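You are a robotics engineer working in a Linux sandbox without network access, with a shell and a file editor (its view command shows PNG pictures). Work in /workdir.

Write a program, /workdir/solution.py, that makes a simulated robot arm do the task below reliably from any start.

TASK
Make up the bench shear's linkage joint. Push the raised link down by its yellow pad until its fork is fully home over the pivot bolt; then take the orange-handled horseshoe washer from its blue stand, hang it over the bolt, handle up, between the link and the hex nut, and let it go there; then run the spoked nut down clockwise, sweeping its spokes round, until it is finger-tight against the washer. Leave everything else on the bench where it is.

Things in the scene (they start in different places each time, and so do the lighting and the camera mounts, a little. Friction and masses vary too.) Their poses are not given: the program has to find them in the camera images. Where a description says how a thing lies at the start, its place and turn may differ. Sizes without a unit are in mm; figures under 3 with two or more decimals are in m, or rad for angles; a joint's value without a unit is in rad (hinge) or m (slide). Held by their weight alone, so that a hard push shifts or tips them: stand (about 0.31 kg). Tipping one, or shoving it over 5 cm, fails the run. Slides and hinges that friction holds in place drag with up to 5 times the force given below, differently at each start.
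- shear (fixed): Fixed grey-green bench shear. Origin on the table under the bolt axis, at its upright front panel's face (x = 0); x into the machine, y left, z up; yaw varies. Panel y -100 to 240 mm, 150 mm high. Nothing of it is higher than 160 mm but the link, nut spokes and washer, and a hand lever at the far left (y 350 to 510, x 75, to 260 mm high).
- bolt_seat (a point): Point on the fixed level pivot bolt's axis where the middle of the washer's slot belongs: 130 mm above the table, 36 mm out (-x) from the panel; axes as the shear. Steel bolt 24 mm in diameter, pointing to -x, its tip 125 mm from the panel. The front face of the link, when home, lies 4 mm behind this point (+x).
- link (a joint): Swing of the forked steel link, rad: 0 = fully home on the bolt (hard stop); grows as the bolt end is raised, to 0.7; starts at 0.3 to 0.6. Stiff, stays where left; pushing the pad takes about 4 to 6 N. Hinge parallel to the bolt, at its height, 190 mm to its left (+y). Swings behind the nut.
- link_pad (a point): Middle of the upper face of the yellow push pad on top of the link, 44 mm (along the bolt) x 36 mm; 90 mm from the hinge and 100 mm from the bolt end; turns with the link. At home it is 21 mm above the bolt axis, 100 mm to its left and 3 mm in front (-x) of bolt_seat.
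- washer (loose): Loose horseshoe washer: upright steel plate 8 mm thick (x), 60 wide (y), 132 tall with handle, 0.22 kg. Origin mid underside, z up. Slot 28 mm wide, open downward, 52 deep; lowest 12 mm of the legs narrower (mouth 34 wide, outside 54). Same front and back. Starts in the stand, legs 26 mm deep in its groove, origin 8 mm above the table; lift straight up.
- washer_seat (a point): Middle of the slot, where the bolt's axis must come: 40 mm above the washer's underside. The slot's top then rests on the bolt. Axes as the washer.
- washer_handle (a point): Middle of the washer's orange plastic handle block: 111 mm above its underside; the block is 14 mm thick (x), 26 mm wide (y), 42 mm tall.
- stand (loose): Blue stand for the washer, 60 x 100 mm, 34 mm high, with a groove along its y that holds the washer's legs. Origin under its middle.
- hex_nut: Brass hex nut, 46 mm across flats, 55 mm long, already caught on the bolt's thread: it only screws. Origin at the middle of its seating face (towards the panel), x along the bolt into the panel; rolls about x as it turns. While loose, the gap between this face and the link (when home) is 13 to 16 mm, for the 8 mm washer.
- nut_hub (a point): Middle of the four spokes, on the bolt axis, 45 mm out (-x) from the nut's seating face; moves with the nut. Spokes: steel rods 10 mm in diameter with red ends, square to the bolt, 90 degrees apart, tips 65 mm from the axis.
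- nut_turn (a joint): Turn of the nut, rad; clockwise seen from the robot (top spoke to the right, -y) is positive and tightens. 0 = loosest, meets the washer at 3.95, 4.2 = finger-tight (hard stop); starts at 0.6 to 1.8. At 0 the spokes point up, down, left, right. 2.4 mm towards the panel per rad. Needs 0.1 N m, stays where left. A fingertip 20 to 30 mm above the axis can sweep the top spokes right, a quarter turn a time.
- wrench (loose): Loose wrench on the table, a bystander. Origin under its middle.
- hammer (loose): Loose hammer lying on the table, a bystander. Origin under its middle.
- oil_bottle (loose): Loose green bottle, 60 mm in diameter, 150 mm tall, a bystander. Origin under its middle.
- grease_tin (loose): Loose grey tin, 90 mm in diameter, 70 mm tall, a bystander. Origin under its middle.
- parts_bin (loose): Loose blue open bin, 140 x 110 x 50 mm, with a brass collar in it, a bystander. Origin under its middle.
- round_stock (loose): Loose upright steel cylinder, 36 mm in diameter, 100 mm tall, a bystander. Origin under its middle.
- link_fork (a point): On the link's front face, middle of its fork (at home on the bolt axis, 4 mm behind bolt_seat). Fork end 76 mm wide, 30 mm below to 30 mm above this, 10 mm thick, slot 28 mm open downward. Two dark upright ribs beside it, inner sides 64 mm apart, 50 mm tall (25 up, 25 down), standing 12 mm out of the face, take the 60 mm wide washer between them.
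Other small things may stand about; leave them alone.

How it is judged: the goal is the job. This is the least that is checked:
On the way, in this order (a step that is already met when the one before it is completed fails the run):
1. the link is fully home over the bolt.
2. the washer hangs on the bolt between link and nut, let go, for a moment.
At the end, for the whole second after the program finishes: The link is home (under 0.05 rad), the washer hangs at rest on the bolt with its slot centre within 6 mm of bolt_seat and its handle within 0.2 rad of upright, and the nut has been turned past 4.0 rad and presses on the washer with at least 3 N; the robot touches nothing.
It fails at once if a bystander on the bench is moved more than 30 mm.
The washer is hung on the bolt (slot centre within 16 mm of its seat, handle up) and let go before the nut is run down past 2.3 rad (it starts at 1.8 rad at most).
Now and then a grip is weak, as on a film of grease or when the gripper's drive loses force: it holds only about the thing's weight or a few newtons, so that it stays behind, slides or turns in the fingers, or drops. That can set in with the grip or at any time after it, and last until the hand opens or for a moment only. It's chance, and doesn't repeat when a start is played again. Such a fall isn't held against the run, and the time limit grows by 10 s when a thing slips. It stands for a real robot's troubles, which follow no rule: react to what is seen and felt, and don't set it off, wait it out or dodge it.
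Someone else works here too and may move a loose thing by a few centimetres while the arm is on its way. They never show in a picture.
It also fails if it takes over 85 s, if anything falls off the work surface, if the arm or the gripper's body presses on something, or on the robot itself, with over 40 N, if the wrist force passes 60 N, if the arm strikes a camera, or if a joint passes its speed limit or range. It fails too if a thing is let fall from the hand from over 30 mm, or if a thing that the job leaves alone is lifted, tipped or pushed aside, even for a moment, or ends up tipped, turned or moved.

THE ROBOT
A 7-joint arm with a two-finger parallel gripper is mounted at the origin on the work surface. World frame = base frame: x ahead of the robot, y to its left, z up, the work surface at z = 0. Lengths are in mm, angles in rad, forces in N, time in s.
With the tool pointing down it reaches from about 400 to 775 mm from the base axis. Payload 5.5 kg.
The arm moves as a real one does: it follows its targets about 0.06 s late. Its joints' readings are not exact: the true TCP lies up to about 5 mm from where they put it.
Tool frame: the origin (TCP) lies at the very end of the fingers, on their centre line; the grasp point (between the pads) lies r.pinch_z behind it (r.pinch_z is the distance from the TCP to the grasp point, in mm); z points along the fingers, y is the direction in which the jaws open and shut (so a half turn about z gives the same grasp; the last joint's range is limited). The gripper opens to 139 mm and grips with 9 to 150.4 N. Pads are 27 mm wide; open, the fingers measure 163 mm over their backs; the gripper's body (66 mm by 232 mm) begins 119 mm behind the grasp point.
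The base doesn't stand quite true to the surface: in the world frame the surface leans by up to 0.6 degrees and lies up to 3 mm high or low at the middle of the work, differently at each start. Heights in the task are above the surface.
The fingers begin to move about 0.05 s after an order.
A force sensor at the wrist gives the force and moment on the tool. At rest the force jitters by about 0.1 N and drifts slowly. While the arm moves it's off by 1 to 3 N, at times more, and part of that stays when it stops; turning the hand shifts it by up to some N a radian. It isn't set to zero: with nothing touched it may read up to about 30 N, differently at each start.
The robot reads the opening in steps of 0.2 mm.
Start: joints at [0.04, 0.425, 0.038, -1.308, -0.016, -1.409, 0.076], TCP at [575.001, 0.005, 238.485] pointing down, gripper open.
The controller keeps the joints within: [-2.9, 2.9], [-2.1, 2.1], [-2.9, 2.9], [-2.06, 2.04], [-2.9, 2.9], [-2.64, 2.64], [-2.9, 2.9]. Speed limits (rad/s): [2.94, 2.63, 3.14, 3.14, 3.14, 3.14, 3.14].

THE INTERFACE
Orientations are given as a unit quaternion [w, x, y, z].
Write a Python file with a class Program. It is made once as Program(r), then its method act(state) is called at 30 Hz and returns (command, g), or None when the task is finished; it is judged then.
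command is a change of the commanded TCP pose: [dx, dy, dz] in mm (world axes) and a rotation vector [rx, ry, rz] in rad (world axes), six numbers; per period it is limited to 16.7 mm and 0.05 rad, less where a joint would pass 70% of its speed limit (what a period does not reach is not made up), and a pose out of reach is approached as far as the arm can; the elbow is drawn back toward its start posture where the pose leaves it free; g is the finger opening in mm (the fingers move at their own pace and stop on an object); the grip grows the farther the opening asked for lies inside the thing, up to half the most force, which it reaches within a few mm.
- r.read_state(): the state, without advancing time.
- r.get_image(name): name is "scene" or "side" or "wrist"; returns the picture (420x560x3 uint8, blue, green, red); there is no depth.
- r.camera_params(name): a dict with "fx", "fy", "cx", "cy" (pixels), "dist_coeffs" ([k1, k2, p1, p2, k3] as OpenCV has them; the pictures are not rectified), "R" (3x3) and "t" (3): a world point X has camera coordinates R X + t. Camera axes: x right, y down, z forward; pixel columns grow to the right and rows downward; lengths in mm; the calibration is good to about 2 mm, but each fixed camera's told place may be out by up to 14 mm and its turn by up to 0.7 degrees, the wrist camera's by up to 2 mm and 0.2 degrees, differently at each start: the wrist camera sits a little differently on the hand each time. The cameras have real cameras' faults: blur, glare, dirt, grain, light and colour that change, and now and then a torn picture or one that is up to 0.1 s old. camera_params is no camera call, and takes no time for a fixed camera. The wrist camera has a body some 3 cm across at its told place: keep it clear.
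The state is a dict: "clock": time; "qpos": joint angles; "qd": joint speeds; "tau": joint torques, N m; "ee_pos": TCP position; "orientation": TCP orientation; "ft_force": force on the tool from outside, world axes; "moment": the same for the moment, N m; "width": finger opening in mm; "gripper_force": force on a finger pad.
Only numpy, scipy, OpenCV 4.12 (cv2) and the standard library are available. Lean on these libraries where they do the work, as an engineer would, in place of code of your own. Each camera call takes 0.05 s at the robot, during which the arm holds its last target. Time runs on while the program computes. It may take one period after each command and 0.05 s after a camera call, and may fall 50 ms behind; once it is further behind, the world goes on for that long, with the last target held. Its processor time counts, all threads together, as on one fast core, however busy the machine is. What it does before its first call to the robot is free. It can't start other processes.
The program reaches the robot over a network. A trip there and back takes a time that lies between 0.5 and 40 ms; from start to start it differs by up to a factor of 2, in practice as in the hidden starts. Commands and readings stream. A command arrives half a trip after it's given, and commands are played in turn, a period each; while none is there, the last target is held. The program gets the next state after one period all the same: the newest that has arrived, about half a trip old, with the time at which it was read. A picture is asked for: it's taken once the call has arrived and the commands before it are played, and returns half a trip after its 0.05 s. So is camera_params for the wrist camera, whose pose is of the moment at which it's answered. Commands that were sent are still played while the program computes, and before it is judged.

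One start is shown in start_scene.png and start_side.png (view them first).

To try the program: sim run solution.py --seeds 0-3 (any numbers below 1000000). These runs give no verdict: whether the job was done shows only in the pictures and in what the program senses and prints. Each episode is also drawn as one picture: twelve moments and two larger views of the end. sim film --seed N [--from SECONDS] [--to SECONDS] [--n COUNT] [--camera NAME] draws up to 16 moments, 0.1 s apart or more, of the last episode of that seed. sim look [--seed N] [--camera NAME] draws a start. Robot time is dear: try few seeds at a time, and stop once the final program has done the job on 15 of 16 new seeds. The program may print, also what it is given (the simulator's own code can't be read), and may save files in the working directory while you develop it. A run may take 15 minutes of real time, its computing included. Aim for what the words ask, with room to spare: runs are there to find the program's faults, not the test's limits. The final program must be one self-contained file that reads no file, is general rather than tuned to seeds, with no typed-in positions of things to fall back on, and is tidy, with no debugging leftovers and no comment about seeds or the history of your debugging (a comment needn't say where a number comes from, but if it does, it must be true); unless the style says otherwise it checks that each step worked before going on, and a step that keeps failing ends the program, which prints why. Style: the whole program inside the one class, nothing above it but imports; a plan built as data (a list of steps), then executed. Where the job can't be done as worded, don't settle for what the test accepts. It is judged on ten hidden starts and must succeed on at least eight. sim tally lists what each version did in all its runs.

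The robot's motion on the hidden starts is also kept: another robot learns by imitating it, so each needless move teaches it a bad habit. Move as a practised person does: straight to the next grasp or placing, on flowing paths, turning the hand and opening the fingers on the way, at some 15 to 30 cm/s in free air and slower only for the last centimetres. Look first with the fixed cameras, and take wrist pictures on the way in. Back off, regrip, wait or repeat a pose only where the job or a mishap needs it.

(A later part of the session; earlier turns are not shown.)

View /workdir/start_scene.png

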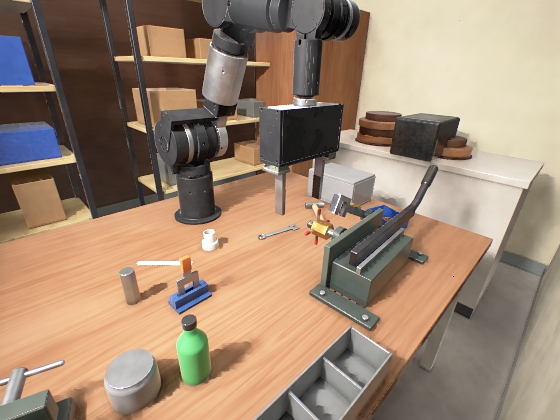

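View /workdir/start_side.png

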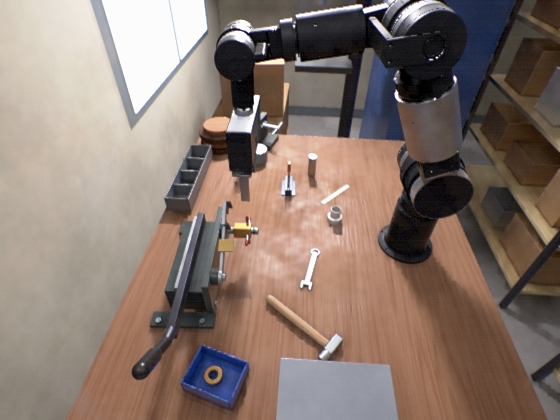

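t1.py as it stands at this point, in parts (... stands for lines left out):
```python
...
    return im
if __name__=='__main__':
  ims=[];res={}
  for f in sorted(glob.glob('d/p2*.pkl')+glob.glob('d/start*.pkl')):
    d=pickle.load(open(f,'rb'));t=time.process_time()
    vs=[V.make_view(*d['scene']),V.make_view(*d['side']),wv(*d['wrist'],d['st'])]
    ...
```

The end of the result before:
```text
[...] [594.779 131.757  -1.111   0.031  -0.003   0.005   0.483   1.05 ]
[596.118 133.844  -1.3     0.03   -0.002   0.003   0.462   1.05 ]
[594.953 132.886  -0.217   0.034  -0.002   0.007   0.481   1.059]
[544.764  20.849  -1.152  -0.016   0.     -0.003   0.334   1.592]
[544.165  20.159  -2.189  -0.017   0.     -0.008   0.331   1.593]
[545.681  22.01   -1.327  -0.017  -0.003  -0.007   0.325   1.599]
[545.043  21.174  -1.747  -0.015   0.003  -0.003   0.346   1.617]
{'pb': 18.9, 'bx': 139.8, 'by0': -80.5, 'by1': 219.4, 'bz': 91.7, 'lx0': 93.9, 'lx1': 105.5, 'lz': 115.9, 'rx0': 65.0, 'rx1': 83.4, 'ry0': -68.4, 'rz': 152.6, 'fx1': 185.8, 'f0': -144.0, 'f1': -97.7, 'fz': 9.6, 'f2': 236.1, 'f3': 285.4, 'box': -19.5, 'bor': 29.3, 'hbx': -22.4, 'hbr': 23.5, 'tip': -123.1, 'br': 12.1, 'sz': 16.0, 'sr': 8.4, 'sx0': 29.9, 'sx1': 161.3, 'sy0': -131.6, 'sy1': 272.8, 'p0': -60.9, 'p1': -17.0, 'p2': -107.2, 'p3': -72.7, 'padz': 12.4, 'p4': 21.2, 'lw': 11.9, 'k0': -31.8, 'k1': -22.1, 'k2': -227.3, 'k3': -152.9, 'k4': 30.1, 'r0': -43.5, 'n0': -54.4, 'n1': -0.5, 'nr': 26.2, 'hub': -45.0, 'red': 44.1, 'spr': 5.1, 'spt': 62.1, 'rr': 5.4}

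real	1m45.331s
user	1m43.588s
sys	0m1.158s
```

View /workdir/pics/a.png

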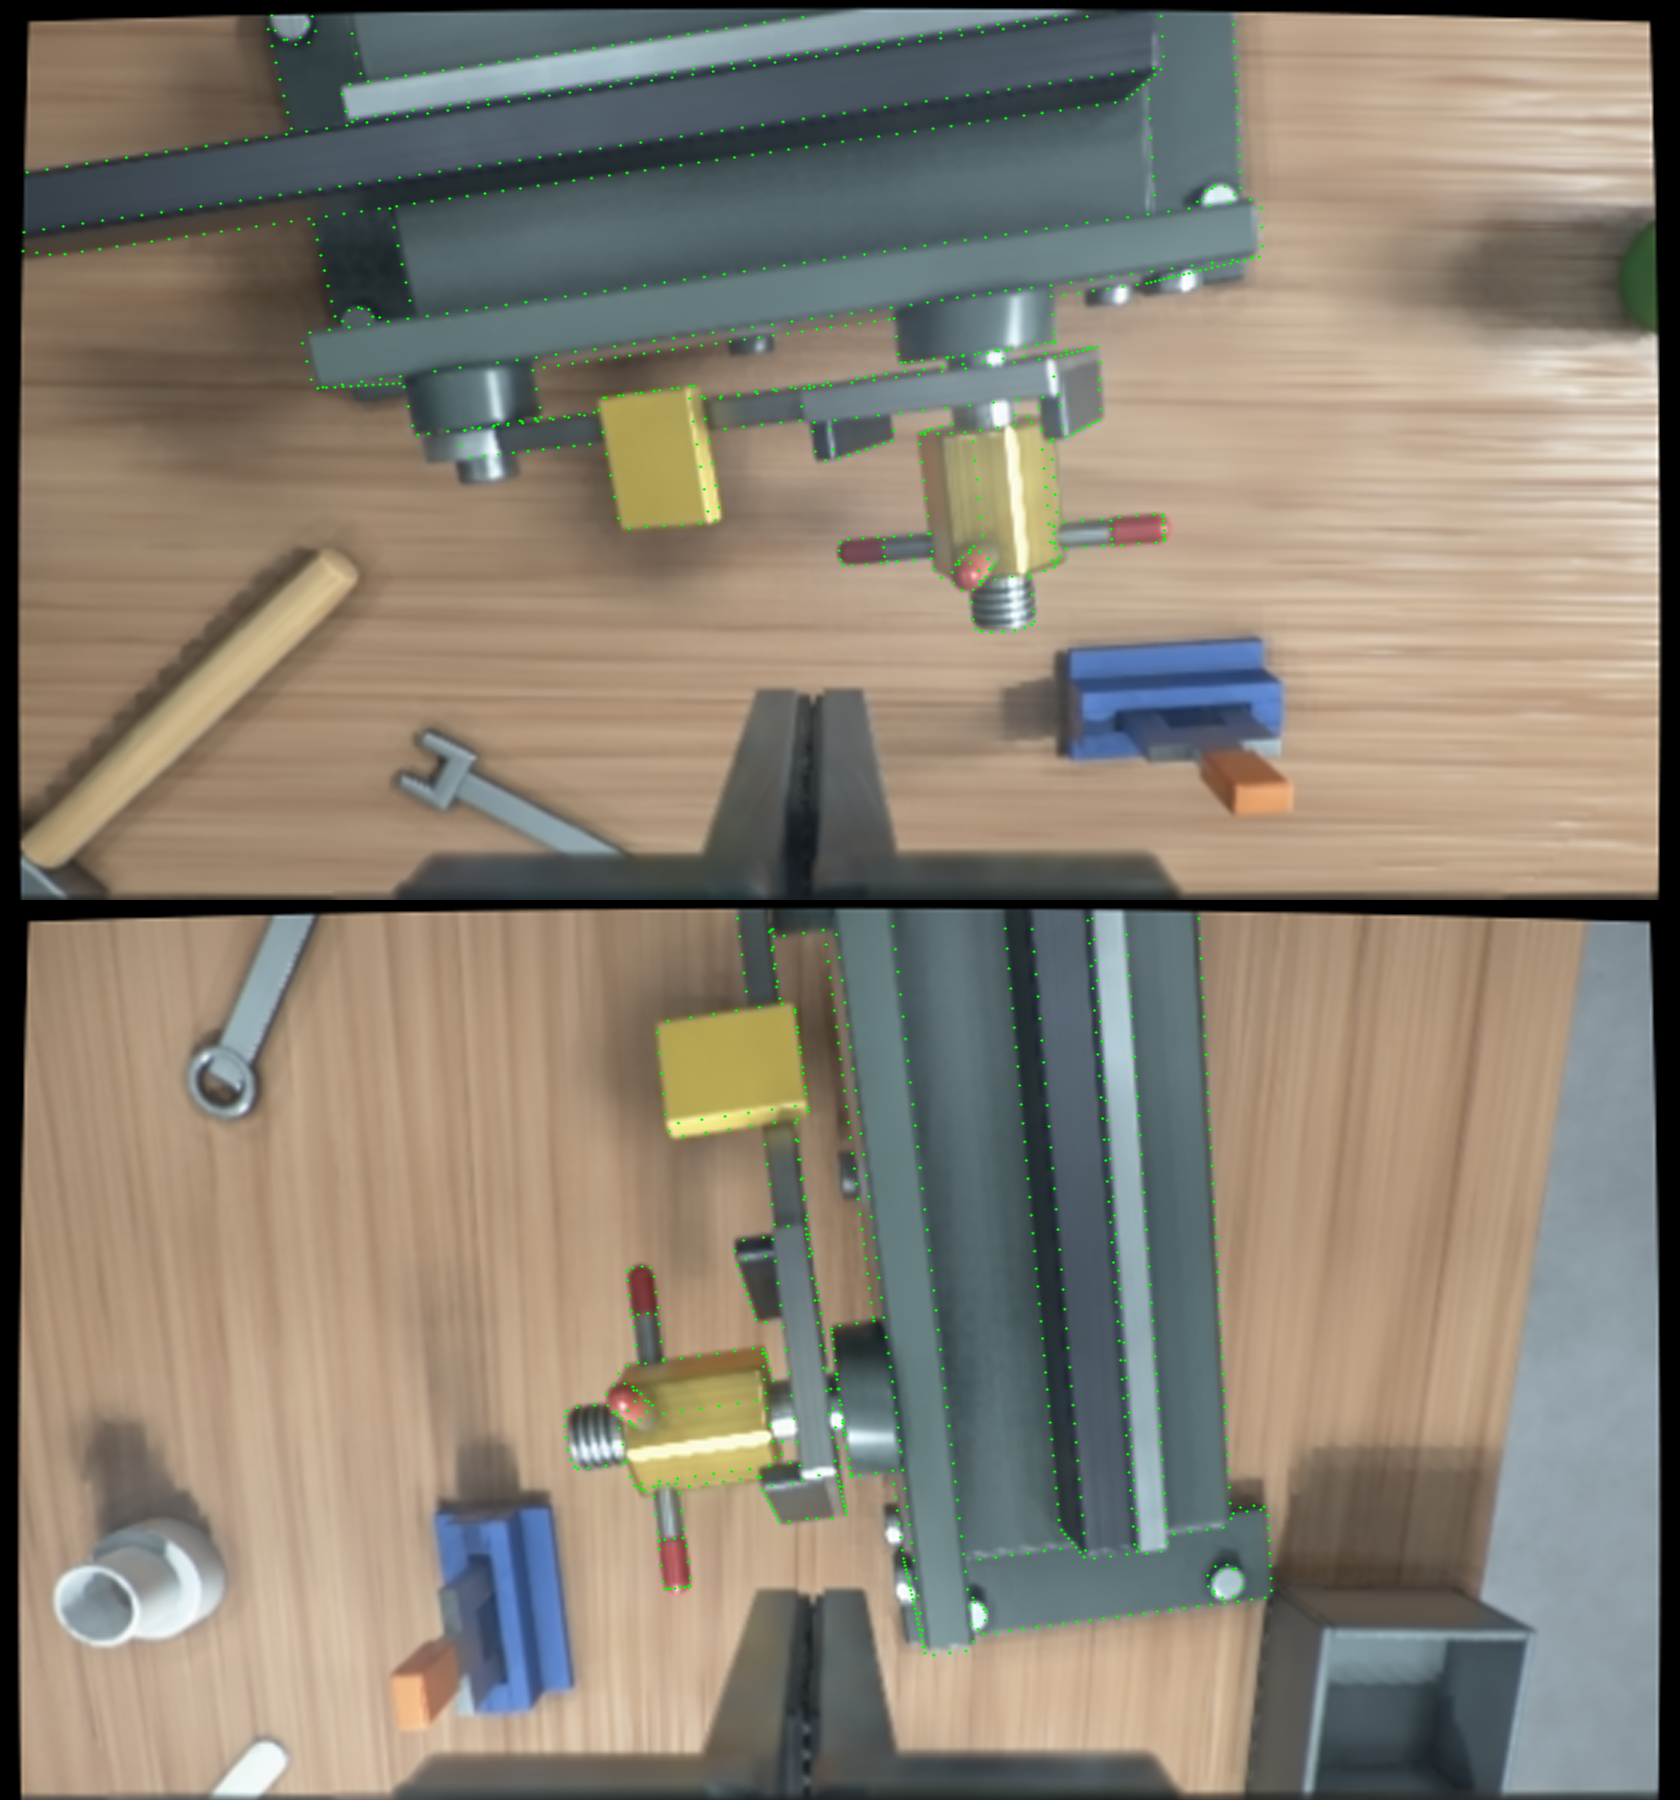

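```bash
cd /workdir; cat > solution.py <<'E'
import cv2
import numpy as np
from scipy.ndimage import gaussian_filter1d, maximum_filter
from scipy.spatial.transform import Rotation


class Program:
    """Makes up the shear's linkage joint: link home, washer on the bolt, nut tight.

    Things are found by fitting the edges of simple solid models to the pictures. Each step of the plan is a
    generator of commands that ends by checking its own result. Lengths in mm, angles in rad, forces in N.
    """

    class Failed(Exception):
        """A step did not have its effect."""

    PERIOD = 1 / 30
    FAST, ACCELERATION, TURN_RATE = 280.0, 800.0, 1.3
    UP = np.array([0, 0, 1.0])
    AXIS_HEIGHT = 130.0     # of the bolt and the link's hinge
    GRIP_HEIGHT = 97.0      # of the fingertips above the washer's underside
    GRIP_OPENING = 54.0
    TIGHT = 4.2             # nut turn at its hard stop

    def __init__(self, r):
        cv2.setNumThreads(1)
        self.r = r
        self.shear_model = self.build(self.shear_parts(), self.shear_frames, 8)
        self.stand_model = self.build([self.stand_parts(), self.washer_parts()], self.stand_frames, 4)
        self.held_model = self.build([self.washer_parts()], self.held_frames, 2)
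        self.lenses = {}
        self.camera_shift = np.zeros(3)
        self.shear = self.stand = self.held = None
        self.position = self.rotation = self.opening = self.state = None
        # (name, action, step to go back to if it fails, tries)
        self.plan = [
            ("survey", self.survey, "survey", 3),
            ("push link", self.push_link, "push link", 3),
            ("grasp washer", self.grasp_washer, "grasp washer", 4),
            ("carry washer", self.carry_washer, "grasp washer", 4),
            ("hang washer", self.hang_washer, "carry washer", 4),
            ("tighten nut", self.tighten_nut, "tighten nut", 3),
        ]
        self.commands = self.execute()

    def act(self, state):
        self.state = state
        if self.position is None:
            self.position, self.rotation = self.hand()
            self.opening = float(state["width"])
        return next(self.commands, None)

    def execute(self):
        names = [step[0] for step in self.plan]
        failures = dict.fromkeys(names, 0)
        at = 0
        while at < len(self.plan):
            name, action, back_to, tries = self.plan[at]
            try:
                yield from action()
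                at += 1
            except self.Failed as reason:
                failures[name] += 1
                print(f"{name}: {reason}")
                if failures[name] >= tries:
                    print(f"Giving up: '{name}' failed {tries} times.")
                    return
                at = names.index(back_to)
        print("Done: link home, washer hung, nut tight.")

    # ------------------------------------------------------------------ steps

    def survey(self):
        """Find the shear and the washer's stand with the fixed cameras."""
        views = [self.look("scene"), self.look("side")]
        self.shear = self.find_shear(views)
        self.stand = self.find_stand(views)
        yield from ()

    def push_link(self):
        """Push the pad along its arc with the shut fingertips until the link meets its stop."""
        over_pad = self.on_shear(-55, 120, 300)
        self.opening = self.state["width"]
        rise = self.position + self.UP * (300 - self.position[2])
        yield from self.move([self.leg(rise, blend=25), self.leg(over_pad, width=0)],
                             self.pointing_down(self.shear[3]), turn_span=(0.3, 1))
        yield from self.wait_for_fingers()
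        view = self.look_at_rest()
        view = yield from view
        view = self.calibrate_on_fingers(view)
        self.measure_shear(view, search=True)

        def fingertip(angle):
            y, z = np.array([-100, 21]) @ [[np.cos(angle), -np.sin(angle)], [np.sin(angle), np.cos(angle)]]
            return self.on_shear(-41, 190 + y + 11, self.AXIS_HEIGHT + z)

        zero, start = self.force(), self.shear[6]
        arc = [self.leg(fingertip(a), 70) for a in np.linspace(start - 0.03, 0.06, 8)]
        legs = [self.leg(fingertip(start) + 25 * self.UP, blend=15), self.leg(fingertip(start) + 6 * self.UP, 120),
                self.leg(fingertip(start - 0.02), 30)] + arc
        pushes = []

        def overloaded():
            pushes.append((self.force() - zero)[2])
            return pushes[-1] > 45

        yield from self.move(legs, self.pointing_down(self.shear[3]), turn_span=(0, 0.5), until=overloaded, end_speed=20)
        drag = np.median(pushes[-8:])
        stopped = yield from self.press(lambda s: fingertip(0.06 - s / 100), 14, zero, min(drag + 12, 45))
        height = self.state["ee_pos"][2] - fingertip(0)[2]
        self.note("link", drag=drag, height=height, stopped=stopped)
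        if not stopped or abs(height) > 5:
            raise self.Failed(f"the link did not meet its stop (fingertips {height:.0f} mm above its home)")
        self.shear[6] = 0

    def grasp_washer(self):
        """Take the handle by its flat faces, the wrist camera towards the robot's right."""
        yaw = self.grasp_yaw()
        hover = self.handle_point() + 85 * self.UP
        clear = max(self.position[2], 255)
        legs = [self.leg(np.r_[self.position[:2], clear], blend=50),
                self.leg(np.r_[hover[:2], clear], blend=60, width=self.GRIP_OPENING), self.leg(hover)]
        yield from self.move(legs, self.pointing_down(yaw), turn_span=(0.08, 0.95))
        for _ in range(3):
            self.stand = self.measure_stand((yield from self.look_at_rest()))
            grip, zero = self.handle_point(), self.force()
            legs = [self.leg(grip + 50 * self.UP, blend=15), self.leg(grip, 110)]
            blocked = yield from self.move(legs, self.pointing_down(self.grasp_yaw()), turn_span=(0, 0.5),
                                           until=lambda: (self.force() - zero)[2] > 7)
            if not blocked:
                self.stand = self.measure_stand((yield from self.look_at_rest(3)), near=self.stand)
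                miss = self.handle_point() - self.state["ee_pos"]
                self.note("grasp", miss=miss)
                if np.linalg.norm(miss[:2]) < 4:
                    break
            yield from self.move([self.leg(self.position + 85 * self.UP)])
        else:
            raise self.Failed("the fingers did not get round the handle")
        self.empty_force = self.force()
        self.opening = 0
        yield from self.wait_for_fingers()
        self.note("grip", width=self.state["width"], force=self.state["gripper_force"])
        if not self.holding():
            raise self.Failed(f"the fingers shut to {self.state['width']:.0f} mm, not on the handle")
        self.held = np.zeros(4)

    def carry_washer(self):
        """Lift the washer straight out and bring it over the gap between link and nut."""
        hover = self.on_shear(self.gap_middle(), 0, self.AXIS_HEIGHT + 48 + self.GRIP_HEIGHT)
        clear = 212 + self.GRIP_HEIGHT
        legs = [self.leg(self.position + 30 * self.UP, 130), self.leg(np.r_[self.position[:2], clear], blend=70),
                self.leg(np.r_[hover[:2], clear], blend=30), self.leg(hover)]
        dropped = yield from self.move(legs, self.pointing_down(self.shear[3] - np.pi / 2), turn_span=(0.15, 0.9),
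                                       until=lambda: not self.holding())
        if dropped:
            raise self.Failed("the washer slipped out of the fingers")

    def hang_washer(self):
        """Lower the washer between the ribs until it rests on the bolt, and let go."""
        view = yield from self.look_at_rest()
        self.held = self.measure_held(view)
        self.measure_shear(self.without_washer(view))
        rotation = self.pointing_down(self.shear[3] - np.pi / 2)
        underside = rotation @ self.held_offset(self.held)
        at = lambda z: self.on_shear(self.gap_middle(), 0, self.AXIS_HEIGHT + z) - underside
        trim = (self.position - self.state["ee_pos"])
        zero = self.force()
        self.note("hang", held=self.held, corr=at(48) - self.state["ee_pos"], trim=trim)
        legs = [self.leg(at(38) + trim, 60, blend=4), self.leg(at(8) + trim, 45), self.leg(at(-34) + trim, 60)]
        blocked = yield from self.move(legs, rotation, turn_span=(0, 0.15), end_speed=20,
                                       until=lambda: (self.force() - zero)[2] > 8)
        if not blocked:
            yield from self.press(lambda s: at(-34 - s) + trim, 14, zero, 5)
        height = self.state["ee_pos"][2] - at(-40)[2]
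        self.note("seat", height=height, f=self.force() - zero, off=self.state["ee_pos"] - at(-40))
        if height > 5:
            raise self.Failed(f"the washer caught {height:.0f} mm above its seat")
        self.opening = 34
        yield from self.wait_for_fingers()

    def tighten_nut(self):
        """Sweep the spokes over the top, one after the other, until the nut meets its stop."""
        turn = self.shear[7]
        legs = [self.leg(np.r_[self.position[:2], self.on_shear(0, 0, 242)[2]], blend=12)]
        for spoke, end in ((1, np.pi / 2 + 1.1), (2, self.TIGHT - 0.2)):
            if turn > end - 0.1 and spoke == 1:
                continue
            start = self.sweep_point(spoke, turn, back=9)
            legs += [self.leg(np.r_[start[:2], legs[-1]["to"][2] if spoke == 1 else self.on_shear(0, 0, 212)[2]], blend=18, width=0), self.leg(start, 160, blend=5),
                     self.leg(self.sweep_point(spoke, turn + 0.03), 45)]
            legs += [self.leg(self.sweep_point(spoke, a), 110) for a in np.linspace(turn + 0.12, end, 14)]
            if spoke == 1:
                off = self.sweep_point(spoke, end, back=14)
                legs += [self.leg(np.r_[off[:2], self.on_shear(0, 0, 212)[2]], blend=25)]
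            turn = end
        zero = self.force()
        load = lambda: np.linalg.norm(self.force() - zero)
        blocked = yield from self.move(legs, until=lambda: load() > 35, end_speed=20)
        drag = load()
        stopped = yield from self.press(lambda s: self.sweep_point(2, turn + s / 52), 22, zero, 28)
        self.note("nut", drag=drag, stopped=stopped, blocked=blocked, at=self.shear_frames(self.shear)[0][0].T @ (self.state["ee_pos"] - self.sweep_point(2, self.TIGHT)))
        off = self.sweep_point(2, self.TIGHT, back=8)
        yield from self.move([self.leg(np.r_[off[:2], self.on_shear(0, 0, 250)[2]])])
        view = yield from self.look_at_rest()
        self.shear[7] = self.TIGHT
        self.measure_shear(view)

    def note(self, *a, **k):
        pass

    # ------------------------------------------------------------------ places

    def on_shear(self, x, y, z):
        R, t = self.shear_frames(self.shear)[0]
        return R @ [x, y, z] + t

    def gap_middle(self):
        """Shear x of the middle of the gap between the link and the nut."""
        return -36 - 1.2 * (3.95 - self.shear[7])

    def handle_point(self):
        R, t = self.stand_frames(self.stand)[1]
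        return R @ [0, 0, self.GRIP_HEIGHT] + t

    def grasp_yaw(self):
        """Of the two hand yaws that put the jaws across the plate, the one nearer to the yaw for hanging it."""
        return self.stand[3] - np.pi / 2 - np.pi * np.round(self.stand[3] / np.pi)

    def sweep_point(self, spoke, turn, back=0.0):
        """TCP at which the shut fingers touch a spoke from behind at this turn of the nut, or stay `back` from it."""
        lean = turn - spoke * np.pi / 2
        if lean < 0:    # the fingers' side on the spoke's end
            right, up = 59.5 * np.sin(lean) - 5.5, 59.5 * np.cos(lean) - 7.5 + 8 * lean
        else:           # the fingertips' edge on the spoke's side
            right, up = 52 * np.sin(lean) - 5.5 * np.cos(lean), 52 * np.cos(lean) + 5.5 * np.sin(lean)
        return self.on_shear(-85 - 2.4 * (3.95 - turn), 13.5 - right + back, self.AXIS_HEIGHT + up)

    def pointing_down(self, yaw):
        return self.turn(2, yaw) @ np.diag([1.0, -1, -1])

    # ------------------------------------------------------------------ motion

    def hand(self):
        return np.array(self.state["ee_pos"], float), Rotation.from_quat(self.state["orientation"], scalar_first=True).as_matrix()

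    def force(self):
        return np.array(self.state["ft_force"], float)

    def holding(self):
        return 11 < self.state["width"] < 18

    def command(self, position, rotation=None):
        rotation = self.rotation if rotation is None else rotation
        change = np.r_[position - self.position, Rotation.from_matrix(rotation @ self.rotation.T).as_rotvec()]
        self.position, self.rotation = np.array(position), rotation
        return change, float(self.opening)

    def wait(self, periods):
        for _ in range(periods):
            yield self.command(self.position)

    def wait_for_fingers(self):
        """Until the fingers have reached their opening or have stopped on something."""
        widths = []
        while len(widths) < 60 and abs(self.state["width"] - self.opening) > 1.5:
            widths.append(self.state["width"])
            if len(widths) > 7 and np.ptp(widths[-3:]) < 0.3:
                return
            yield from self.wait(1)

    def leg(self, to, speed=FAST, blend=0.0, width=None):
        """Part of a path: `blend` rounds the corner at its end, `width` is ordered at its start."""
        return dict(to=np.array(to, float), speed=speed, blend=blend, width=width)

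    def move(self, legs, rotation=None, turn_span=(0, 1), until=None, end_speed=0.0):
        """Follow the legs in one flowing motion, turning the hand over `turn_span` of the way.
        Returns whether `until` cut it short."""
        corners = [self.position] + [leg["to"] for leg in legs]
        points, owner = [self.position], [0]
        for i, leg in enumerate(legs):
            before, corner, after = corners[i], corners[i + 1], corners[min(i + 2, len(legs))]
            ends = [corner + (p - corner) * min(0.5, leg["blend"] / (np.linalg.norm(p - corner) + 1e-9)) for p in (before, after)]
            for u in np.linspace(0, 1, 13):
                points.append((1 - u) ** 2 * ends[0] + 2 * u * (1 - u) * corner + u ** 2 * ends[1])
                owner.append(min(i + (u > 0.5), len(legs) - 1))
        points = np.array(points)
        along = np.r_[0, np.cumsum(np.linalg.norm(np.diff(points, axis=0), axis=1) + 1e-6)]
        s = np.linspace(0, along[-1], int(along[-1] * 2) + 8)
        path = np.array([np.interp(s, along, p) for p in points.T]).T
        owner = np.array(owner)[np.searchsorted(along, s).clip(0, len(along) - 1)]

        first = self.rotation
        swing = Rotation.from_matrix((first if rotation is None else rotation) @ first.T).as_rotvec()
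        turned = np.interp(s / s[-1], turn_span, (0, 1))
        bend = np.linalg.norm(gaussian_filter1d(np.gradient(path, s, axis=0), 6, axis=0, order=1, mode="nearest"), axis=1) / s[1]
        speed = np.minimum.reduce([np.array([leg["speed"] for leg in legs])[owner], np.sqrt(self.ACCELERATION / (bend + 1e-9)),
                                   self.TURN_RATE / (np.gradient(turned, s) * np.linalg.norm(swing) + 1e-9)])
        speed[0], speed[-1] = 0, end_speed
        gain = 2 * self.ACCELERATION * s
        speed = np.sqrt(np.minimum(np.minimum.accumulate(speed ** 2 - gain) + gain,
                                   np.minimum.accumulate((speed ** 2 + gain)[::-1])[::-1] - gain).clip(0))
        times = np.r_[0, np.cumsum(2 * s[1] / (speed[1:] + speed[:-1] + 1e-9))]
        ticks = np.arange(-1, times[-1] / self.PERIOD + (0 if end_speed else 3)) * self.PERIOD
        progress = gaussian_filter1d(np.interp(ticks, times, np.arange(len(s))), 1.0, mode="nearest", radius=2)
        angles = gaussian_filter1d(np.interp(progress, np.arange(len(s)), turned), 1.5, mode="nearest", radius=3)
        angles[-1] = 1

        for k, angle in zip(progress, angles):
            if until is not None and until():
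                return True
            width = legs[owner[int(k)]]["width"]
            self.opening = self.opening if width is None else width
            yield self.command([np.interp(k, np.arange(len(s)), p) for p in path.T], cv2.Rodrigues(swing * angle)[0] @ first)
        return False

    def press(self, path, length, zero, limit):
        """Creep along path(0..length), slowing as the force grows. Returns whether the force reached `limit`."""
        s = 0.0
        while s < length:
            load = np.linalg.norm(self.force() - zero)
            if load > limit:
                return True
            s += self.PERIOD * np.clip(2.0 * (limit - load), 6, 18)
            yield self.command(path(s))
        return False

    # ------------------------------------------------------------------ finding things

    def find_shear(self, views):
        xs, ys, yaws = np.arange(420, 860, 14.0), np.arange(-350, 351, 14.0), np.arange(-0.78, 0.8, 0.06)
        p = np.array([0, 0, 0, 0, 0, 0, 0.45, 1.2])
        p, score = self.search(self.shear_model, p, views, xs, ys, yaws, bodies=1)
        self.note("shear", p=p, score=score)
        if score < 0.08:
            raise self.Failed("the shear is not to be seen")
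        return p

    def measure_shear(self, view, search=False):
        """Refine the shear's pose in a wrist picture; with `search`, from a rough pose and unknown joints."""
        p, model = self.shear, self.shear_model
        if search:
            near = np.arange(-40, 41, 4.0)
            p = self.search(model, p, [view], p[0] + near, p[1] + near, p[3] + np.arange(-0.1, 0.11, 0.025), bodies=1, samples=250)[0]
            p = self.fit(model, p, view, [10, 10, 3, 0.05, 0.005, 0.005, 0, 0], reaches=(4, 2.5))[0]
            p[6] = self.link_angle(p, view)
            p[7] = self.nut_turn(p, view, np.arange(0.5, 1.9, 0.03))
        p, support = self.fit(model, p, view, [5, 5, 3, 0.02, 0.005, 0.005, 0.02, 0.05], reaches=(5, 3, 2, 1.5, 1.5))
        self.note("shear", p=p, support=support, draw=(model, p, view))
        if support < 0.25:
            raise self.Failed("the shear is not clear in the wrist picture")
        self.shear = p

    def link_angle(self, p, view):
        maps, angles, scores = self.edge_maps(view, 3), np.arange(0, 0.66, 0.025), []
        for k, angle in enumerate(angles):
            q = np.r_[p[:6], angle, p[7]]
            if k % 6 == 0:
                index = self.visible(self.shear_model, q, view, bodies=[1])
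            scores.append(self.match(view, maps, *self.posed(self.shear_model, q, index)).sum() / (len(index) + 20))
        return angles[np.argmax(scores)]

    def nut_turn(self, p, view, turns):
        """The turn at which the spokes' ends fall on the reddest pixels."""
        blue, green, red = cv2.split(view["smooth"])
        redness = ((red - green) - 1.0 * np.abs(green - blue)) / red * view["free"]
        ends = np.array([(-45, r * np.sin(a), r * np.cos(a)) for a in np.arange(4) * np.pi / 2 for r in (47, 52, 57, 62)])
        poses = [self.shear_frames(np.r_[p[:7], turn])[2] for turn in turns]
        scores = self.lookup(redness, self.project(view, np.array([ends @ R.T + t for R, t in poses]))).clip(0).sum(1)
        return turns[np.argmax(gaussian_filter1d(scores, 1))]

    def blue_spots(self, view):
        """Places on the table where a blue patch of about the stand's size is seen."""
        blue, green, red = cv2.split(view["smooth"])
        mask = ((blue - red > 0.1 * blue) & (blue > 1.03 * green) & (view["free"] > 0)).astype(np.uint8)
        _, _, stats, centres = cv2.connectedComponentsWithStats(cv2.morphologyEx(mask, cv2.MORPH_CLOSE, np.ones((5, 5))))
        spots = []
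        for area, centre in zip(stats[1:, cv2.CC_STAT_AREA], centres[1:]):
            ray = np.linalg.solve(view["P"][:, :3], np.r_[centre, 1])
            depth = (20 - view["eye"][2]) / ray[2]
            spot = view["eye"] + depth * ray
            if depth > 0 and 600 < area * (depth / view["focal"]) ** 2 < 10000 and spot[0] > 150 and np.hypot(*spot[:2]) < 850:
                spots.append((area, spot))
        return [spot for _, spot in sorted(spots, key=lambda item: -item[0])[:3]]

    def find_stand(self, views, step=6.0):
        spots = []
        for spot in (spot for view in views for spot in self.blue_spots(view)):
            if all(np.linalg.norm(spot - other) > 25 for other in spots):
                spots.append(spot)
        near = np.arange(-6, 7) * step
        found = [self.search(self.stand_model, np.zeros(9), views, spot[0] + near, spot[1] + near, np.arange(-1.55, 1.6, 0.1), bodies=2)
                 for spot in spots]
        self.note("stand", found=[(p[[0, 1, 3]], s) for p, s in found])
        if not found:
            raise self.Failed("the washer's stand is not to be seen")
        return max(found, key=lambda item: item[1])[0]

    def measure_stand(self, view, near=None):
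        p = self.find_stand([view], 4.0) if near is None else near
        p, support = self.fit(self.stand_model, p, view, [5, 5, 2, 0.1, 0, 0, 0.5, 1, 0.02])
        self.note("stand", p=p, support=support, draw=(self.stand_model, p, view))
        if support < 0.3:
            raise self.Failed("the washer is not clear in the wrist picture")
        return p

    def measure_held(self, view):
        p, support = self.fit(self.held_model, self.held, view, [0.3, 2, 2, 0.02], reaches=(3, 2, 1.5, 1.5))
        self.note("held", p=p, support=support, draw=(self.held_model, p, view))
        return self.held

    def without_washer(self, view):
        R, t = self.held_frames(self.held)[0]
        free = view["free"].copy()
        self.blank(view, free, np.vstack(self.box(-8, 8, -34, 34, -2, 80)[:2]) @ R.T + t)
        return dict(view, free=free)

    def calibrate_on_fingers(self, view):
        """Correct the wrist camera's place on the hand by where it sees the shut fingertips."""
        position, R = view["hand"]
        half = view["width"] / 2 + 12
        rows = [((13.5, y, 0), (0, 1, 0)) for y in (-9, -8, -7, -6, -5, 5, 6, 7, 8, 9)]
        rows += [((13.5, y, z), (0, 0, 1)) for y in (-half, half) for z in range(-40, -5, 3)]
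        point, tangent = np.array(rows, float).transpose(1, 0, 2)
        model = dict(point=point, tangent=tangent, body=np.zeros(len(rows), int), weight=np.full(len(rows), 3.0),
                     frames=lambda p: [(R, position + R @ [p[0], p[1], 0])])
        p, support = self.fit(model, np.zeros(2), view, [2, 2], reaches=(4, 3, 2, 1.5), index=np.arange(len(rows)))
        self.note("fingers", p=p, support=support)
        if support < 0.4:
            return view
        self.camera_shift -= np.r_[p, 0]
        return self.shifted(view, -R @ np.r_[p, 0])

    # ------------------------------------------------------------------ models

    def shear_parts(self):
        """The machine, the link about its hinge and the nut about its seating face."""
        box, rod = self.box, self.rod
        machine = [box(0, 19.5, -99.5, 239.5, 0, 150), box(20, 140, -80, 220, 0, 92), box(94, 106, -80, 220, 92, 116),
                   box(65, 83.5, -69, 350, 100, 152), box(5, 186, -144.5, -97, 0, 10), box(5, 186, 236, 285, 0, 10),
                   rod((-20, 0, 130), (0, 0, 130), 29.5), rod((-21, 190, 130), (0, 190, 130), 23.5),
                   rod((-123.5, 0, 130), (-20, 0, 130), 12)]
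        machine += [rod((x, y, 10), (x, y, 17), 8.5, 8) for x in (30, 161) for y in (-131.5, 271.5)]
        link = [box(-61, -17, -107.5, -72.5, 13, 21), box(-32, -22, -152, -20, -12, 12), box(-32, -22, -227.5, -152.5, -30, 30),
                box(-43.5, -32, -227.5, -222, -25, 25), box(-43.5, -32, -158, -152.5, -25, 25)]
        nut = [rod((-54.5, 0, 0), (-0.5, 0, 0), 26.3, 6, np.pi / 6)]
        for y, z in ((0, 1), (1, 0), (0, -1), (-1, 0)):
            nut += [rod((-45, a * y, a * z), (-45, b * y, b * z), radius, 8) for a, b, radius in ((23, 44, 5), (44, 63, 5.4))]
        return [machine, link, nut]

    def stand_parts(self):
        return [self.box(-30, 30, -50, 50, 0, 8), self.box(-15, 15, -50, 50, 8, 34)]

    def washer_parts(self):
        box = self.box
        return [box(-4, 4, -30, 30, 52, 76), box(-4, 4, -30, -14, 12, 52), box(-4, 4, 14, 30, 12, 52),
                box(-4, 4, -27, -17, 0, 12), box(-4, 4, 17, 27, 0, 12), box(-7, 7, -13, 13, 90, 131.5)]

    def base_frame(self, p, pivot):
        """Pose from (x, y, z, yaw, lean about x, lean about y); it leans about the pivot."""
        yaw = self.turn(2, p[3])
        R = cv2.Rodrigues(np.array([p[4], p[5], 0.0]))[0] @ yaw
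        return R, p[:3] + (yaw - R) @ pivot

    def shear_frames(self, p):
        """p: base pose, link angle, nut turn."""
        R, t = self.base_frame(p, np.array([-36, 0, self.AXIS_HEIGHT]))
        face = -40 - 2.4 * (3.95 - p[7])
        return [(R, t), (R @ self.turn(0, -p[6]), t + R @ [0, 190, self.AXIS_HEIGHT]),
                (R @ self.turn(0, p[7]), t + R @ [face, 0, self.AXIS_HEIGHT])]

    def stand_frames(self, p):
        """p: base pose, then the washer's x, y and lean in the groove."""
        R, t = self.base_frame(p, np.zeros(3))
        return [(R, t), (R @ self.turn(1, p[8]), t + R @ [p[6], p[7], 8])]

    def held_offset(self, p):
        """Middle of the held washer's underside in the tool frame."""
        return np.array([p[1], p[0], p[2]]) + self.turn(1, p[3]) @ [0, 0, self.GRIP_HEIGHT]

    def held_frames(self, p):
        """p: the washer's shift across, along and out of the fingers, and its swing between the pads."""
        position, R = self.hand()
        upright = np.array([[0, 1, 0], [1, 0, 0], [0, 0, -1.0]])
        return [(R @ self.turn(1, p[3]) @ upright, position + R @ self.held_offset(p))]

    @staticmethod
    def turn(axis, angle):
        """Rotation matrix about coordinate axis 0, 1 or 2."""
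        return cv2.Rodrigues(np.eye(3)[axis] * float(angle))[0]

    @staticmethod
    def box(x0, x1, y0, y1, z0, z1):
        """A prism: its two end polygons, and whether its mantle is round."""
        ring = np.array([(x0, y0), (x1, y0), (x1, y1), (x0, y1)], float)
        return np.c_[ring, [z0] * 4], np.c_[ring, [z1] * 4], False

    @staticmethod
    def rod(a, b, radius, sides=16, phase=0.0):
        a, b = np.array(a, float), np.array(b, float)
        w = (b - a) / np.linalg.norm(b - a)
        u = np.cross(w, [0, 0, 1] if abs(w[2]) < 0.9 else [1, 0, 0])
        u /= np.linalg.norm(u)
        angles = phase + np.arange(sides) * 2 * np.pi / sides
        ring = radius * (np.outer(np.cos(angles), u) + np.outer(np.sin(angles), np.cross(w, u)))
        return a + ring, b + ring, sides > 6

    @staticmethod
    def build(bodies, frames, spacing):
        """Edge samples and bounding planes of rigid bodies, each a list of prisms; frames(p) gives their poses."""
        rows, planes = [], []
        for body, prisms in enumerate(bodies):
            for a, b, round_mantle in prisms:
                n, centre, axis = len(a), (a + b).mean(0) / 2, b[0] - a[0]
                on_face = np.vstack([a, a[0], b[0]])
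                normals = np.vstack([np.cross(np.roll(a, -1, 0) - a, axis), axis, axis])
                normals *= np.sign(((on_face - centre) * normals).sum(1))[:, None]
                normals /= np.linalg.norm(normals, axis=1)[:, None]
                for i in range(n):
                    j = (i + 1) % n
                    for p, q, f, g, sharp in ((a[i], a[j], i, n, True), (b[i], b[j], i, n + 1, True),
                                              (a[j], b[j], i, j, not round_mantle)):
                        length = np.linalg.norm(q - p)
                        count = max(1, round(length / spacing))
                        rows += [np.r_[p + (q - p) * (k + 0.5) / count, (q - p) / length, normals[f], normals[g],
                                       sharp, body, len(planes), min(1, length / spacing)] for k in range(count)]
                planes.append((body, normals, (normals * on_face).sum(1)))
        rows = np.array(rows)
        return dict(point=rows[:, :3], tangent=rows[:, 3:6], faces=rows[:, 6:12].reshape(-1, 2, 3), sharp=rows[:, 12] > 0,
                    body=rows[:, 13].astype(int), solid=rows[:, 14].astype(int), weight=rows[:, 15], planes=planes, frames=frames)

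    # ------------------------------------------------------------------ pictures

    def look(self, name):
        """A rectified picture with its projection and a mask of the pixels that show the bench."""
        image, cam = self.r.get_image(name), self.r.camera_params(name)
        K = np.array([[cam["fx"], 0, cam["cx"]], [0, cam["fy"], cam["cy"]], [0, 0, 1]])
        if name not in self.lenses:
            maps = cv2.initUndistortRectifyMap(K, np.asarray(cam["dist_coeffs"], float), None, K, image.shape[1::-1], cv2.CV_16SC2)
            inside = cv2.remap(np.ones(image.shape[:2], np.uint8), *maps, cv2.INTER_NEAREST)
            self.lenses[name] = maps, cv2.erode(inside, np.ones((7, 7)), borderValue=0)
        maps, inside = self.lenses[name]
        image = cv2.remap(image, *maps, cv2.INTER_LINEAR, borderMode=cv2.BORDER_REPLICATE)
        R, t = np.asarray(cam["R"], float), np.asarray(cam["t"], float)
        view = dict(smooth=cv2.GaussianBlur(np.sqrt(image.astype(np.float32) + 8), (0, 0), 0.8), P=K @ np.c_[R, t],
                    eye=-R.T @ t, focal=cam["fx"], free=inside.copy(), maps={})
        if name == "wrist":
            self.state = self.r.read_state()
            position, R = view["hand"] = self.hand()
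            half = (view.setdefault("width", self.state["width"])) / 2
            view = self.shifted(view, R @ self.camera_shift)
            for part in ((-16, 16, half - 2, half + 15, -130, 2), (-16, 16, -half - 15, 2 - half, -130, 2),
                         (-30, 24, -120, 120, -135, -112)):
                self.blank(view, view["free"], np.vstack(self.box(*part)[:2]) @ R.T + position)
            view["free"][282:] = 0
        return view

    def look_at_rest(self, periods=6):
        yield from self.wait(periods)
        return self.look("wrist")

    @staticmethod
    def shifted(view, shift):
        """The view with its camera moved by `shift`."""
        return dict(view, eye=view["eye"] + shift, P=np.c_[view["P"][:, :3], view["P"][:, 3] - view["P"][:, :3] @ shift])

    def blank(self, view, mask, corners):
        cv2.fillConvexPoly(mask, cv2.convexHull(np.rint(self.project(view, corners)).astype(np.int32)), 0)

    @staticmethod
    def project(view, X):
        h = X @ view["P"][:, :3].T + view["P"][:, 3]
        return h[..., :2] / np.maximum(h[..., 2:], 1)

    @staticmethod
    def lookup(image, uv):
        out = cv2.remap(image, uv.astype(np.float32).reshape(len(uv), -1, 2), None, cv2.INTER_LINEAR)
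        return out.reshape(uv.shape[:-1] + image.shape[2:])

    @staticmethod
    def posed(model, p, index):
        """World positions and directions of some of a model's edge samples."""
        R, t = (np.array(part)[model["body"][index]] for part in zip(*model["frames"](p)))
        return np.einsum("nij,nj->ni", R, model["point"][index]) + t, np.einsum("nij,nj->ni", R, model["tangent"][index])

    def visible(self, model, p, view, bodies=None, masked=True):
        """Indices of the edge samples that the camera can see."""
        frames = model["frames"](p)
        eyes = np.array([R.T @ (view["eye"] - t) for R, t in frames])
        facing = np.einsum("nfk,nk->nf", model["faces"], eyes[model["body"]] - model["point"]) > 0
        outline = np.where(model["sharp"], facing.any(1), facing[:, 0] != facing[:, 1])
        index = np.flatnonzero(outline & (bodies is None or np.isin(model["body"], bodies)))
        X = self.posed(model, p, index)[0]
        seen = self.lookup(view["free"], self.project(view, X)) > 0 if masked else np.ones(len(X), bool)
        local = [((X - t) @ R).T for R, t in frames]
        for solid, (body, normals, offsets) in enumerate(model["planes"]):
            outside = normals @ local[body] - offsets[:, None] - 0.2
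            slope = (normals @ eyes[body] - offsets)[:, None] - outside
            cross = -outside / (slope + 1e-9)
            enter, leave = np.where(slope < 0, cross, 0).max(0), np.where(slope < 0, 1, cross).min(0)
            seen &= (enter >= leave) | (model["solid"][index] == solid)
        return index[seen]

    @staticmethod
    def edge_maps(view, slack):
        """Edge strength in eight directions, spread over `slack` pixels, less its local mean."""
        if slack not in view["maps"]:
            gx, gy = (cv2.Sobel(view["smooth"], cv2.CV_32F, dx, 1 - dx, scale=1 / 8) for dx in (1, 0))
            c, s = (cv2.blur(cv2.transform(a, np.ones((1, 3))), (3, 3)) for a in (gy * gy - gx * gx, -2 * gx * gy))
            energy = cv2.magnitude(c, s) + 1e-6
            strength = energy / (energy + 0.15 + 4 * np.median(energy[::4, ::4])) * view["free"]
            c, s, maps = c / energy, s / energy, []
            for angle in np.arange(8) * np.pi / 4:
                aligned = np.maximum(cv2.addWeighted(c, np.cos(angle), s, np.sin(angle), 0), 0)
                m = cv2.blur(cv2.dilate(strength * aligned * aligned * aligned, np.ones((slack, slack))), (slack, slack))
                maps.append((m - cv2.blur(m, (8 * slack + 1, 8 * slack + 1))) * view["free"])
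            view["maps"][slack] = np.array(maps)
        return view["maps"][slack]

    def match(self, view, maps, X, T, shifts=np.zeros((1, 1, 3))):
        """Edge strength under samples X with directions T, for a grid of shifts."""
        sparse = X + shifts[::8, ::8, None]
        d = self.project(view, sparse + T) - self.project(view, sparse)
        bins = np.rint(np.arctan2(d[..., 1], d[..., 0]) * (8 / np.pi)).astype(np.int32) % 8
        bins = bins.repeat(8, 0)[:shifts.shape[0]].repeat(8, 1)[:, :shifts.shape[1]]
        u, v, w = ((X @ row[:3] + row[3]).astype(np.float32) + (shifts @ row[:3]).astype(np.float32)[..., None] for row in view["P"])
        _, height, width = maps.shape
        u, v = (u / w + 0.5).clip(0, width - 1).astype(np.int32), (v / w + 0.5).clip(0, height - 1).astype(np.int32)
        return maps.take((bins * height + v) * width + u)

    def search(self, model, p, views, xs, ys, yaws, bodies, samples=110):
        """The grid pose at which the model's first `bodies` match best; the cameras may disagree by a cell or so."""
        shifts = np.stack(np.meshgrid(xs - xs.mean(), ys - ys.mean(), 0, indexing="ij"), -1)[:, :, 0]
        total = 0
        for view in views:
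            maps, scores = self.edge_maps(view, 3), []
            for k, yaw in enumerate(yaws):
                q = np.r_[xs.mean(), ys.mean(), p[2], yaw, p[4:]]
                if k % 6 == 0:
                    index = self.visible(model, np.r_[q[:3], yaws[k:k + 6].mean(), q[4:]], view, range(bodies), masked=False)
                    index = index[model["weight"][index] > 0.9]
                    index = index[np.linspace(0, len(index) - 1, samples).astype(int)]
                scores.append(self.match(view, maps, *self.posed(model, q, index), shifts).mean(-1))
            total += (np.array(scores) + maximum_filter(scores, (1, 3, 3))) / (2 * len(views))
        k, i, j = np.unravel_index(total.argmax(), total.shape)
        return np.r_[xs[i], ys[j], p[2], yaws[k], p[4:]], total.max()

    def edges(self, view, uv, normal, reach):
        """Offset along `normal` to the most likely edge near each pixel, and how clear that edge is."""
        steps = np.arange(-np.ceil(reach * 1.5) - 1, np.ceil(reach * 1.5) + 1.1, 0.5)
        line = uv[:, None] + steps[:, None] * normal[:, None]
        side = (normal[:, ::-1] * [1, -1])[:, None]
        profile = sum(self.lookup(view["smooth"], line + k * side) for k in (-1.5, 0, 1.5)) / 3
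        slope = np.linalg.norm(profile[:, 2:] - profile[:, :-2], axis=2)
        before, here, after = slope[:, :-2], slope[:, 1:-1], slope[:, 2:]
        clear = here ** 2 / (here ** 2 + 0.15) * ((here >= before) & (here > after))
        best = (clear * here ** 0.3 * np.exp(-0.5 * (steps[2:-2] / reach) ** 2)).argmax(1)
        at = np.arange(len(uv)), best
        fine = (before[at] - after[at]) / np.minimum(before[at] + after[at] - 2 * here[at], -1e-6) / 4
        return steps[2:-2][best] + fine.clip(-0.5, 0.5), clear[at]

    def fit(self, model, p, view, spread, reaches=(6, 4, 3, 2, 1.5, 1.5), index=None):
        """Pull the model's edges onto the picture's. `spread` is how far each parameter may be out.
        Returns the parameters and the share of edge samples that found an edge."""
        start = p = np.array(p, float)
        basis = np.diag(spread)[np.array(spread) > 0]
        index = self.visible(model, p, view) if index is None else index
        if len(index) < 8:
            return p, 0.0
        X, T = self.posed(model, p, index)
        uv = self.project(view, X)
        along = self.project(view, X + T) - uv
        length = np.linalg.norm(along, axis=1) + 1e-9
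        normal, weight = along[:, ::-1] * [1, -1] / length[:, None], model["weight"][index] * length / length.max()
        moved = np.array([self.project(view, self.posed(model, p + 1e-3 * b, index)[0]) for b in basis])
        J = ((moved - uv) * normal).sum(2).T * 1e3
        shift = np.zeros(len(basis))
        for reach in reaches:
            offset, clear = self.edges(view, self.project(view, self.posed(model, p, index)[0]), normal, reach)
            step = np.zeros(len(basis))
            for _ in range(4):
                w = 0.3 * weight * clear / (1 + ((offset - J @ step) / (0.45 * reach)) ** 2) ** 2
                step = np.linalg.solve(J.T @ (w[:, None] * J) + np.eye(len(basis)), J.T @ (w * offset) - shift)
            shift += step
            p = start + shift @ basis
        return p, float(np.average(clear * (np.abs(offset - J @ step) < 1), weights=weight))
E
cat > tail.txt <<'E'

import pickle, time
Base = Program
class Rec:
    def __init__(s, r, log): s.r = r; s.log = log; s.pinch_z = r.pinch_z
    def get_image(s, n):
        im = s.r.get_image(n); s.log['im'].append([n, im, None, None]); return im
    def camera_params(s, n):
        c = s.r.camera_params(n); s.log['im'][-1][2] = c; return c
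    def read_state(s):
        c = s.r.read_state()
        if s.log['im']: s.log['im'][-1][3] = c
        return c
class Program(Base):
    def __init__(s, r):
        np.set_printoptions(precision=3, suppress=True, linewidth=200)
        s.log = dict(im=[], tr=[], draw=[], notes=[])
        Base.__init__(s, Rec(r, s.log))
    def note(s, name, draw=None, **k):
        print('%.2f' % s.state['clock'], name, ' '.join('%s=%s' % (a, np.round(b, 3) if not isinstance(b, list) else b) for a, b in k.items()))
        s.log['notes'].append((s.state['clock'], name, k, len(s.log['im']) - 1))
        if draw:
            m, p, v = draw
            s.log['draw'].append((name, v['smooth'], s.project(v, s.posed(m, p, s.visible(m, p, v))[0])))
    def act(s, st):
        try: out = Base.act(s, st)
        except Exception:
            import traceback; print(traceback.format_exc()); out = None
        s.log['tr'].append(np.r_[st['clock'], st['ee_pos'], s.position, st['ft_force'], st['width'], st['gripper_force'], st['moment'], st['qpos']])
        if out is None or np.linalg.norm(st['ft_force'] - s.log['tr'][0][7:10]) > 55:
            s.log['draw'] = [(n, (a * a - 8).clip(0, 255).astype(np.uint8) if a.dtype != np.uint8 else a, u) for n, a, u in s.log['draw']]
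            key = int(s.log['im'][0][2]['t'][2] * 100); print('KEY', key)
            pickle.dump(s.log, open('d/run_%d.pkl' % key, 'wb'))
        return out
E
cat > go.sh <<'E'
cd /workdir; cat solution.py tail.txt > dev.py; sim run dev.py --seeds $1 | tee -a runs.log
E
cat > off.py <<'E'
import pickle,glob,time,cv2,numpy as np
from solution import Program
np.set_printoptions(precision=3,suppress=True,linewidth=200)
class R:
    def get_image(s,n): return s.d[n][0]
    def camera_params(s,n): return s.d[n][1]
    def read_state(s): return s.st
class P(Program):
    def note(s,n,draw=None,**k): print('   ',n,k)
for f in sorted(glob.glob('d/p2*.pkl')+glob.glob('d/start*.pkl')[1:3]):
    r=R();r.d=pickle.load(open(f,'rb'));p=P(r);print(f);t=time.process_time()
    list(p.survey());print(time.process_time()-t)
    if 'views' in r.d:
        v=r.d['views'][1];r.d['wrist']=v;r.st=v[2];t=time.process_time()
        v=p.calibrate_on_fingers(p.look('wrist'));p.measure_shear(v,True);print(time.process_time()-t)
        v=r.d['views'][3];r.d['wrist']=v;r.st=v[2];t=time.process_time()
        try:p.measure_stand(p.look('wrist'))
        except p.Failed as e: print(e)
        print(time.process_time()-t)
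E
export OMP_NUM_THREADS=1 OPENBLAS_NUM_THREADS=1; python3 off.py
```

```text
d/p2_123845.pkl
    shear {'p': array([616.  ,  28.  ,   0.  ,   0.12,   0.  ,   0.  ,   0.45,   1.2 ]), 'score': np.float32(0.17250288)}
    stand {'found': [(array([ 438.054, -108.239,    0.15 ]), np.float32(0.23280084)), (array([467.186, 640.183,   0.45 ]), np.float32(0.09543096)), (array([601.225, 586.116,   0.35 ]), np.float32(0.1889883))]}
0.45434430299999984
    fingers {'p': array([-0.078,  0.573]), 'support': 0.8025699651723941}
    shear {'p': array([626.842,   2.965,   0.957,   0.133,   0.004,  -0.002,   0.448,   1.26 ]), 'support': 0.6199567857595504}
0.13799865099999997
    stand {'found': [(array([ 432.861, -119.675,    0.05 ]), np.float32(0.2530188))]}
    stand {'p': array([ 435.36 , -119.337,   -0.322,    0.06 ,    0.   ,    0.   ,    0.01 ,    0.033,   -0.005]), 'support': 0.7002492577173003}
0.08533485800000018
d/p2_126092.pkl
    shear {'p': array([602.  , -42.  ,   0.  ,   0.18,   0.  ,   0.  ,   0.45,   1.2 ]), 'score': np.float32(0.18990177)}
    stand {'found': [(array([ 546.963, -294.412,   -0.75 ]), np.float32(0.19642559)), (array([578.581, 522.362,  -1.25 ]), np.float32(0.13665146)), (array([439.427, 537.122,   0.15 ]), np.float32(0.057662703))]}
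0.4024725189999998
    fingers {'p': array([-0.121,  1.248]), 'support': 0.5935986419370463}
    shear {'p': array([593.162, -45.501,   1.177,   0.151,  -0.002,   0.01 ,   0.601,   1.385]), 'support': 0.6924112756306295}
0.11196537900000014
    stand {'found': [(array([ 542.649, -304.404,   -0.85 ]), np.float32(0.18686028))]}
    stand {'p': array([ 543.293, -301.85 ,    0.028,   -0.832,    0.   ,    0.   ,    0.022,    0.207,    0.005]), 'support': 0.5947911426663414}
0.05850221599999994
d/p2_126138.pkl
    shear {'p': array([686.  , 126.  ,   0.  ,   0.24,   0.  ,   0.  ,   0.45,   1.2 ]), 'score': np.float32(0.15337911)}
    stand {'found': [(array([ 360.931, -421.972,    0.05 ]), np.float32(0.23840716)), (array([458.008, 654.373,   0.65 ]), np.float32(0.096666805))]}
0.3082080659999997
    fingers {'p': array([-1.032,  1.273]), 'support': 0.7251725268366096}
    shear {'p': array([676.216,  98.21 ,  -1.103,   0.218,  -0.003,   0.001,   0.468,   1.497]), 'support': 0.43846136143087605}
0.10857890800000014
    stand {'found': []}
the washer's stand is not to be seen
0.006855353000000175
d/p2_126218.pkl
    shear {'p': array([644.  , 126.  ,   0.  ,   0.18,   0.  ,   0.  ,   0.45,   1.2 ]), 'score': np.float32(0.19818805)}
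    stand {'found': [(array([ 534.876, -327.019,    0.95 ]), np.float32(0.15647677)), (array([506.885, 555.962,  -1.45 ]), np.float32(0.103184216)), (array([436.504, 647.278,   0.15 ]), np.float32(0.10307476)), (array([ 538.219, -346.897,    1.05 ]), np.float32(0.16887394))]}
0.403952871
    fingers {'p': array([1.821, 1.539]), 'support': 0.8036426988690699}
    shear {'p': array([639.3  , 129.98 ,  -1.879,   0.141,  -0.   ,  -0.006,   0.308,   1.024]), 'support': 0.6341384179172872}
0.11291339000000011
    stand {'found': [(array([ 534.496, -347.008,    0.95 ]), np.float32(0.18782052))]}
    stand {'p': array([ 535.471, -349.926,   -0.231,    0.978,    0.   ,    0.   ,    0.05 ,   -0.05 ,    0.006]), 'support': 0.6063040083878107}
0.06981135100000024
d/p2_126341.pkl
    shear {'p': array([588.  , 140.  ,   0.  ,   0.06,   0.  ,   0.  ,   0.45,   1.2 ]), 'score': np.float32(0.19449097)}
    stand {'found': [(array([ 575.39 , -321.043,    0.25 ]), np.float32(0.14674383)), (array([456.561, 638.525,   0.15 ]), np.float32(0.09091809))]}
0.3152923700000003
    fingers {'p': array([1.126, 1.114]), 'support': 0.8963309815963368}
    shear {'p': array([593.492, 133.013,  -1.272,   0.031,  -0.004,   0.004,   0.483,   1.038]), 'support': 0.755247100451632}
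0.10892087900000025
    stand {'found': [(array([ 582.381, -335.229,    0.25 ]), np.float32(0.19890873))]}
    stand {'p': array([ 580.187, -334.65 ,    0.044,    0.264,    0.   ,    0.   ,    0.041,   -0.034,    0.007]), 'support': 0.7478067655460882}
0.060457798000000285
d/p2_126696.pkl
    shear {'p': array([546.  ,  14.  ,   0.  ,   0.  ,   0.  ,   0.  ,   0.45,   1.2 ]), 'score': np.float32(0.21796069)}
    stand {'found': [(array([ 446.653, -311.785,   -0.75 ]), np.float32(0.27069837)), (array([451.219, 499.87 ,   0.55 ]), np.float32(0.18068099)), (array([580.376, 508.496,   0.25 ]), np.float32(0.15144819))]}
0.3699355339999997
    fingers {'p': array([-0.174,  0.759]), 'support': 0.8847232434987964}
    shear {'p': array([544.065,  20.966,  -1.529,  -0.017,   0.   ,  -0.006,   0.327,   1.141]), 'support': 0.7190483928422262}
0.1289217890000005
    stand {'found': [(array([ 433.385, -307.566,   -0.85 ]), np.float32(0.17027767))]}
    stand {'p': array([ 433.526, -309.581,    0.139,   -0.796,    0.   ,    0.   ,   -0.011,   -0.177,   -0.003]), 'support': 0.6976090314048268}
0.06620348999999948
d/start_1799215869238.pkl
    shear {'p': array([574.  , -56.  ,   0.  ,  -0.3 ,   0.  ,   0.  ,   0.45,   1.2 ]), 'score': np.float32(0.19844352)}
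    stand {'found': [(array([ 401.896, -134.269,    0.25 ]), np.float32(0.28768286)), (array([ 397.704, -133.847,    0.25 ]), np.float32(0.279063))]}
0.3587133119999999
d/start_1799215869421.pkl
    shear {'p': array([602.  ,   0.  ,   0.  ,   0.36,   0.  ,   0.  ,   0.45,   1.2 ]), 'score': np.float32(0.15011346)}
    stand {'found': [(array([ 413.968, -193.358,   -0.35 ]), np.float32(0.2565269)), (array([ 414.512, -196.378,   -0.25 ]), np.float32(0.25827867))]}
0.32201019999999936
```

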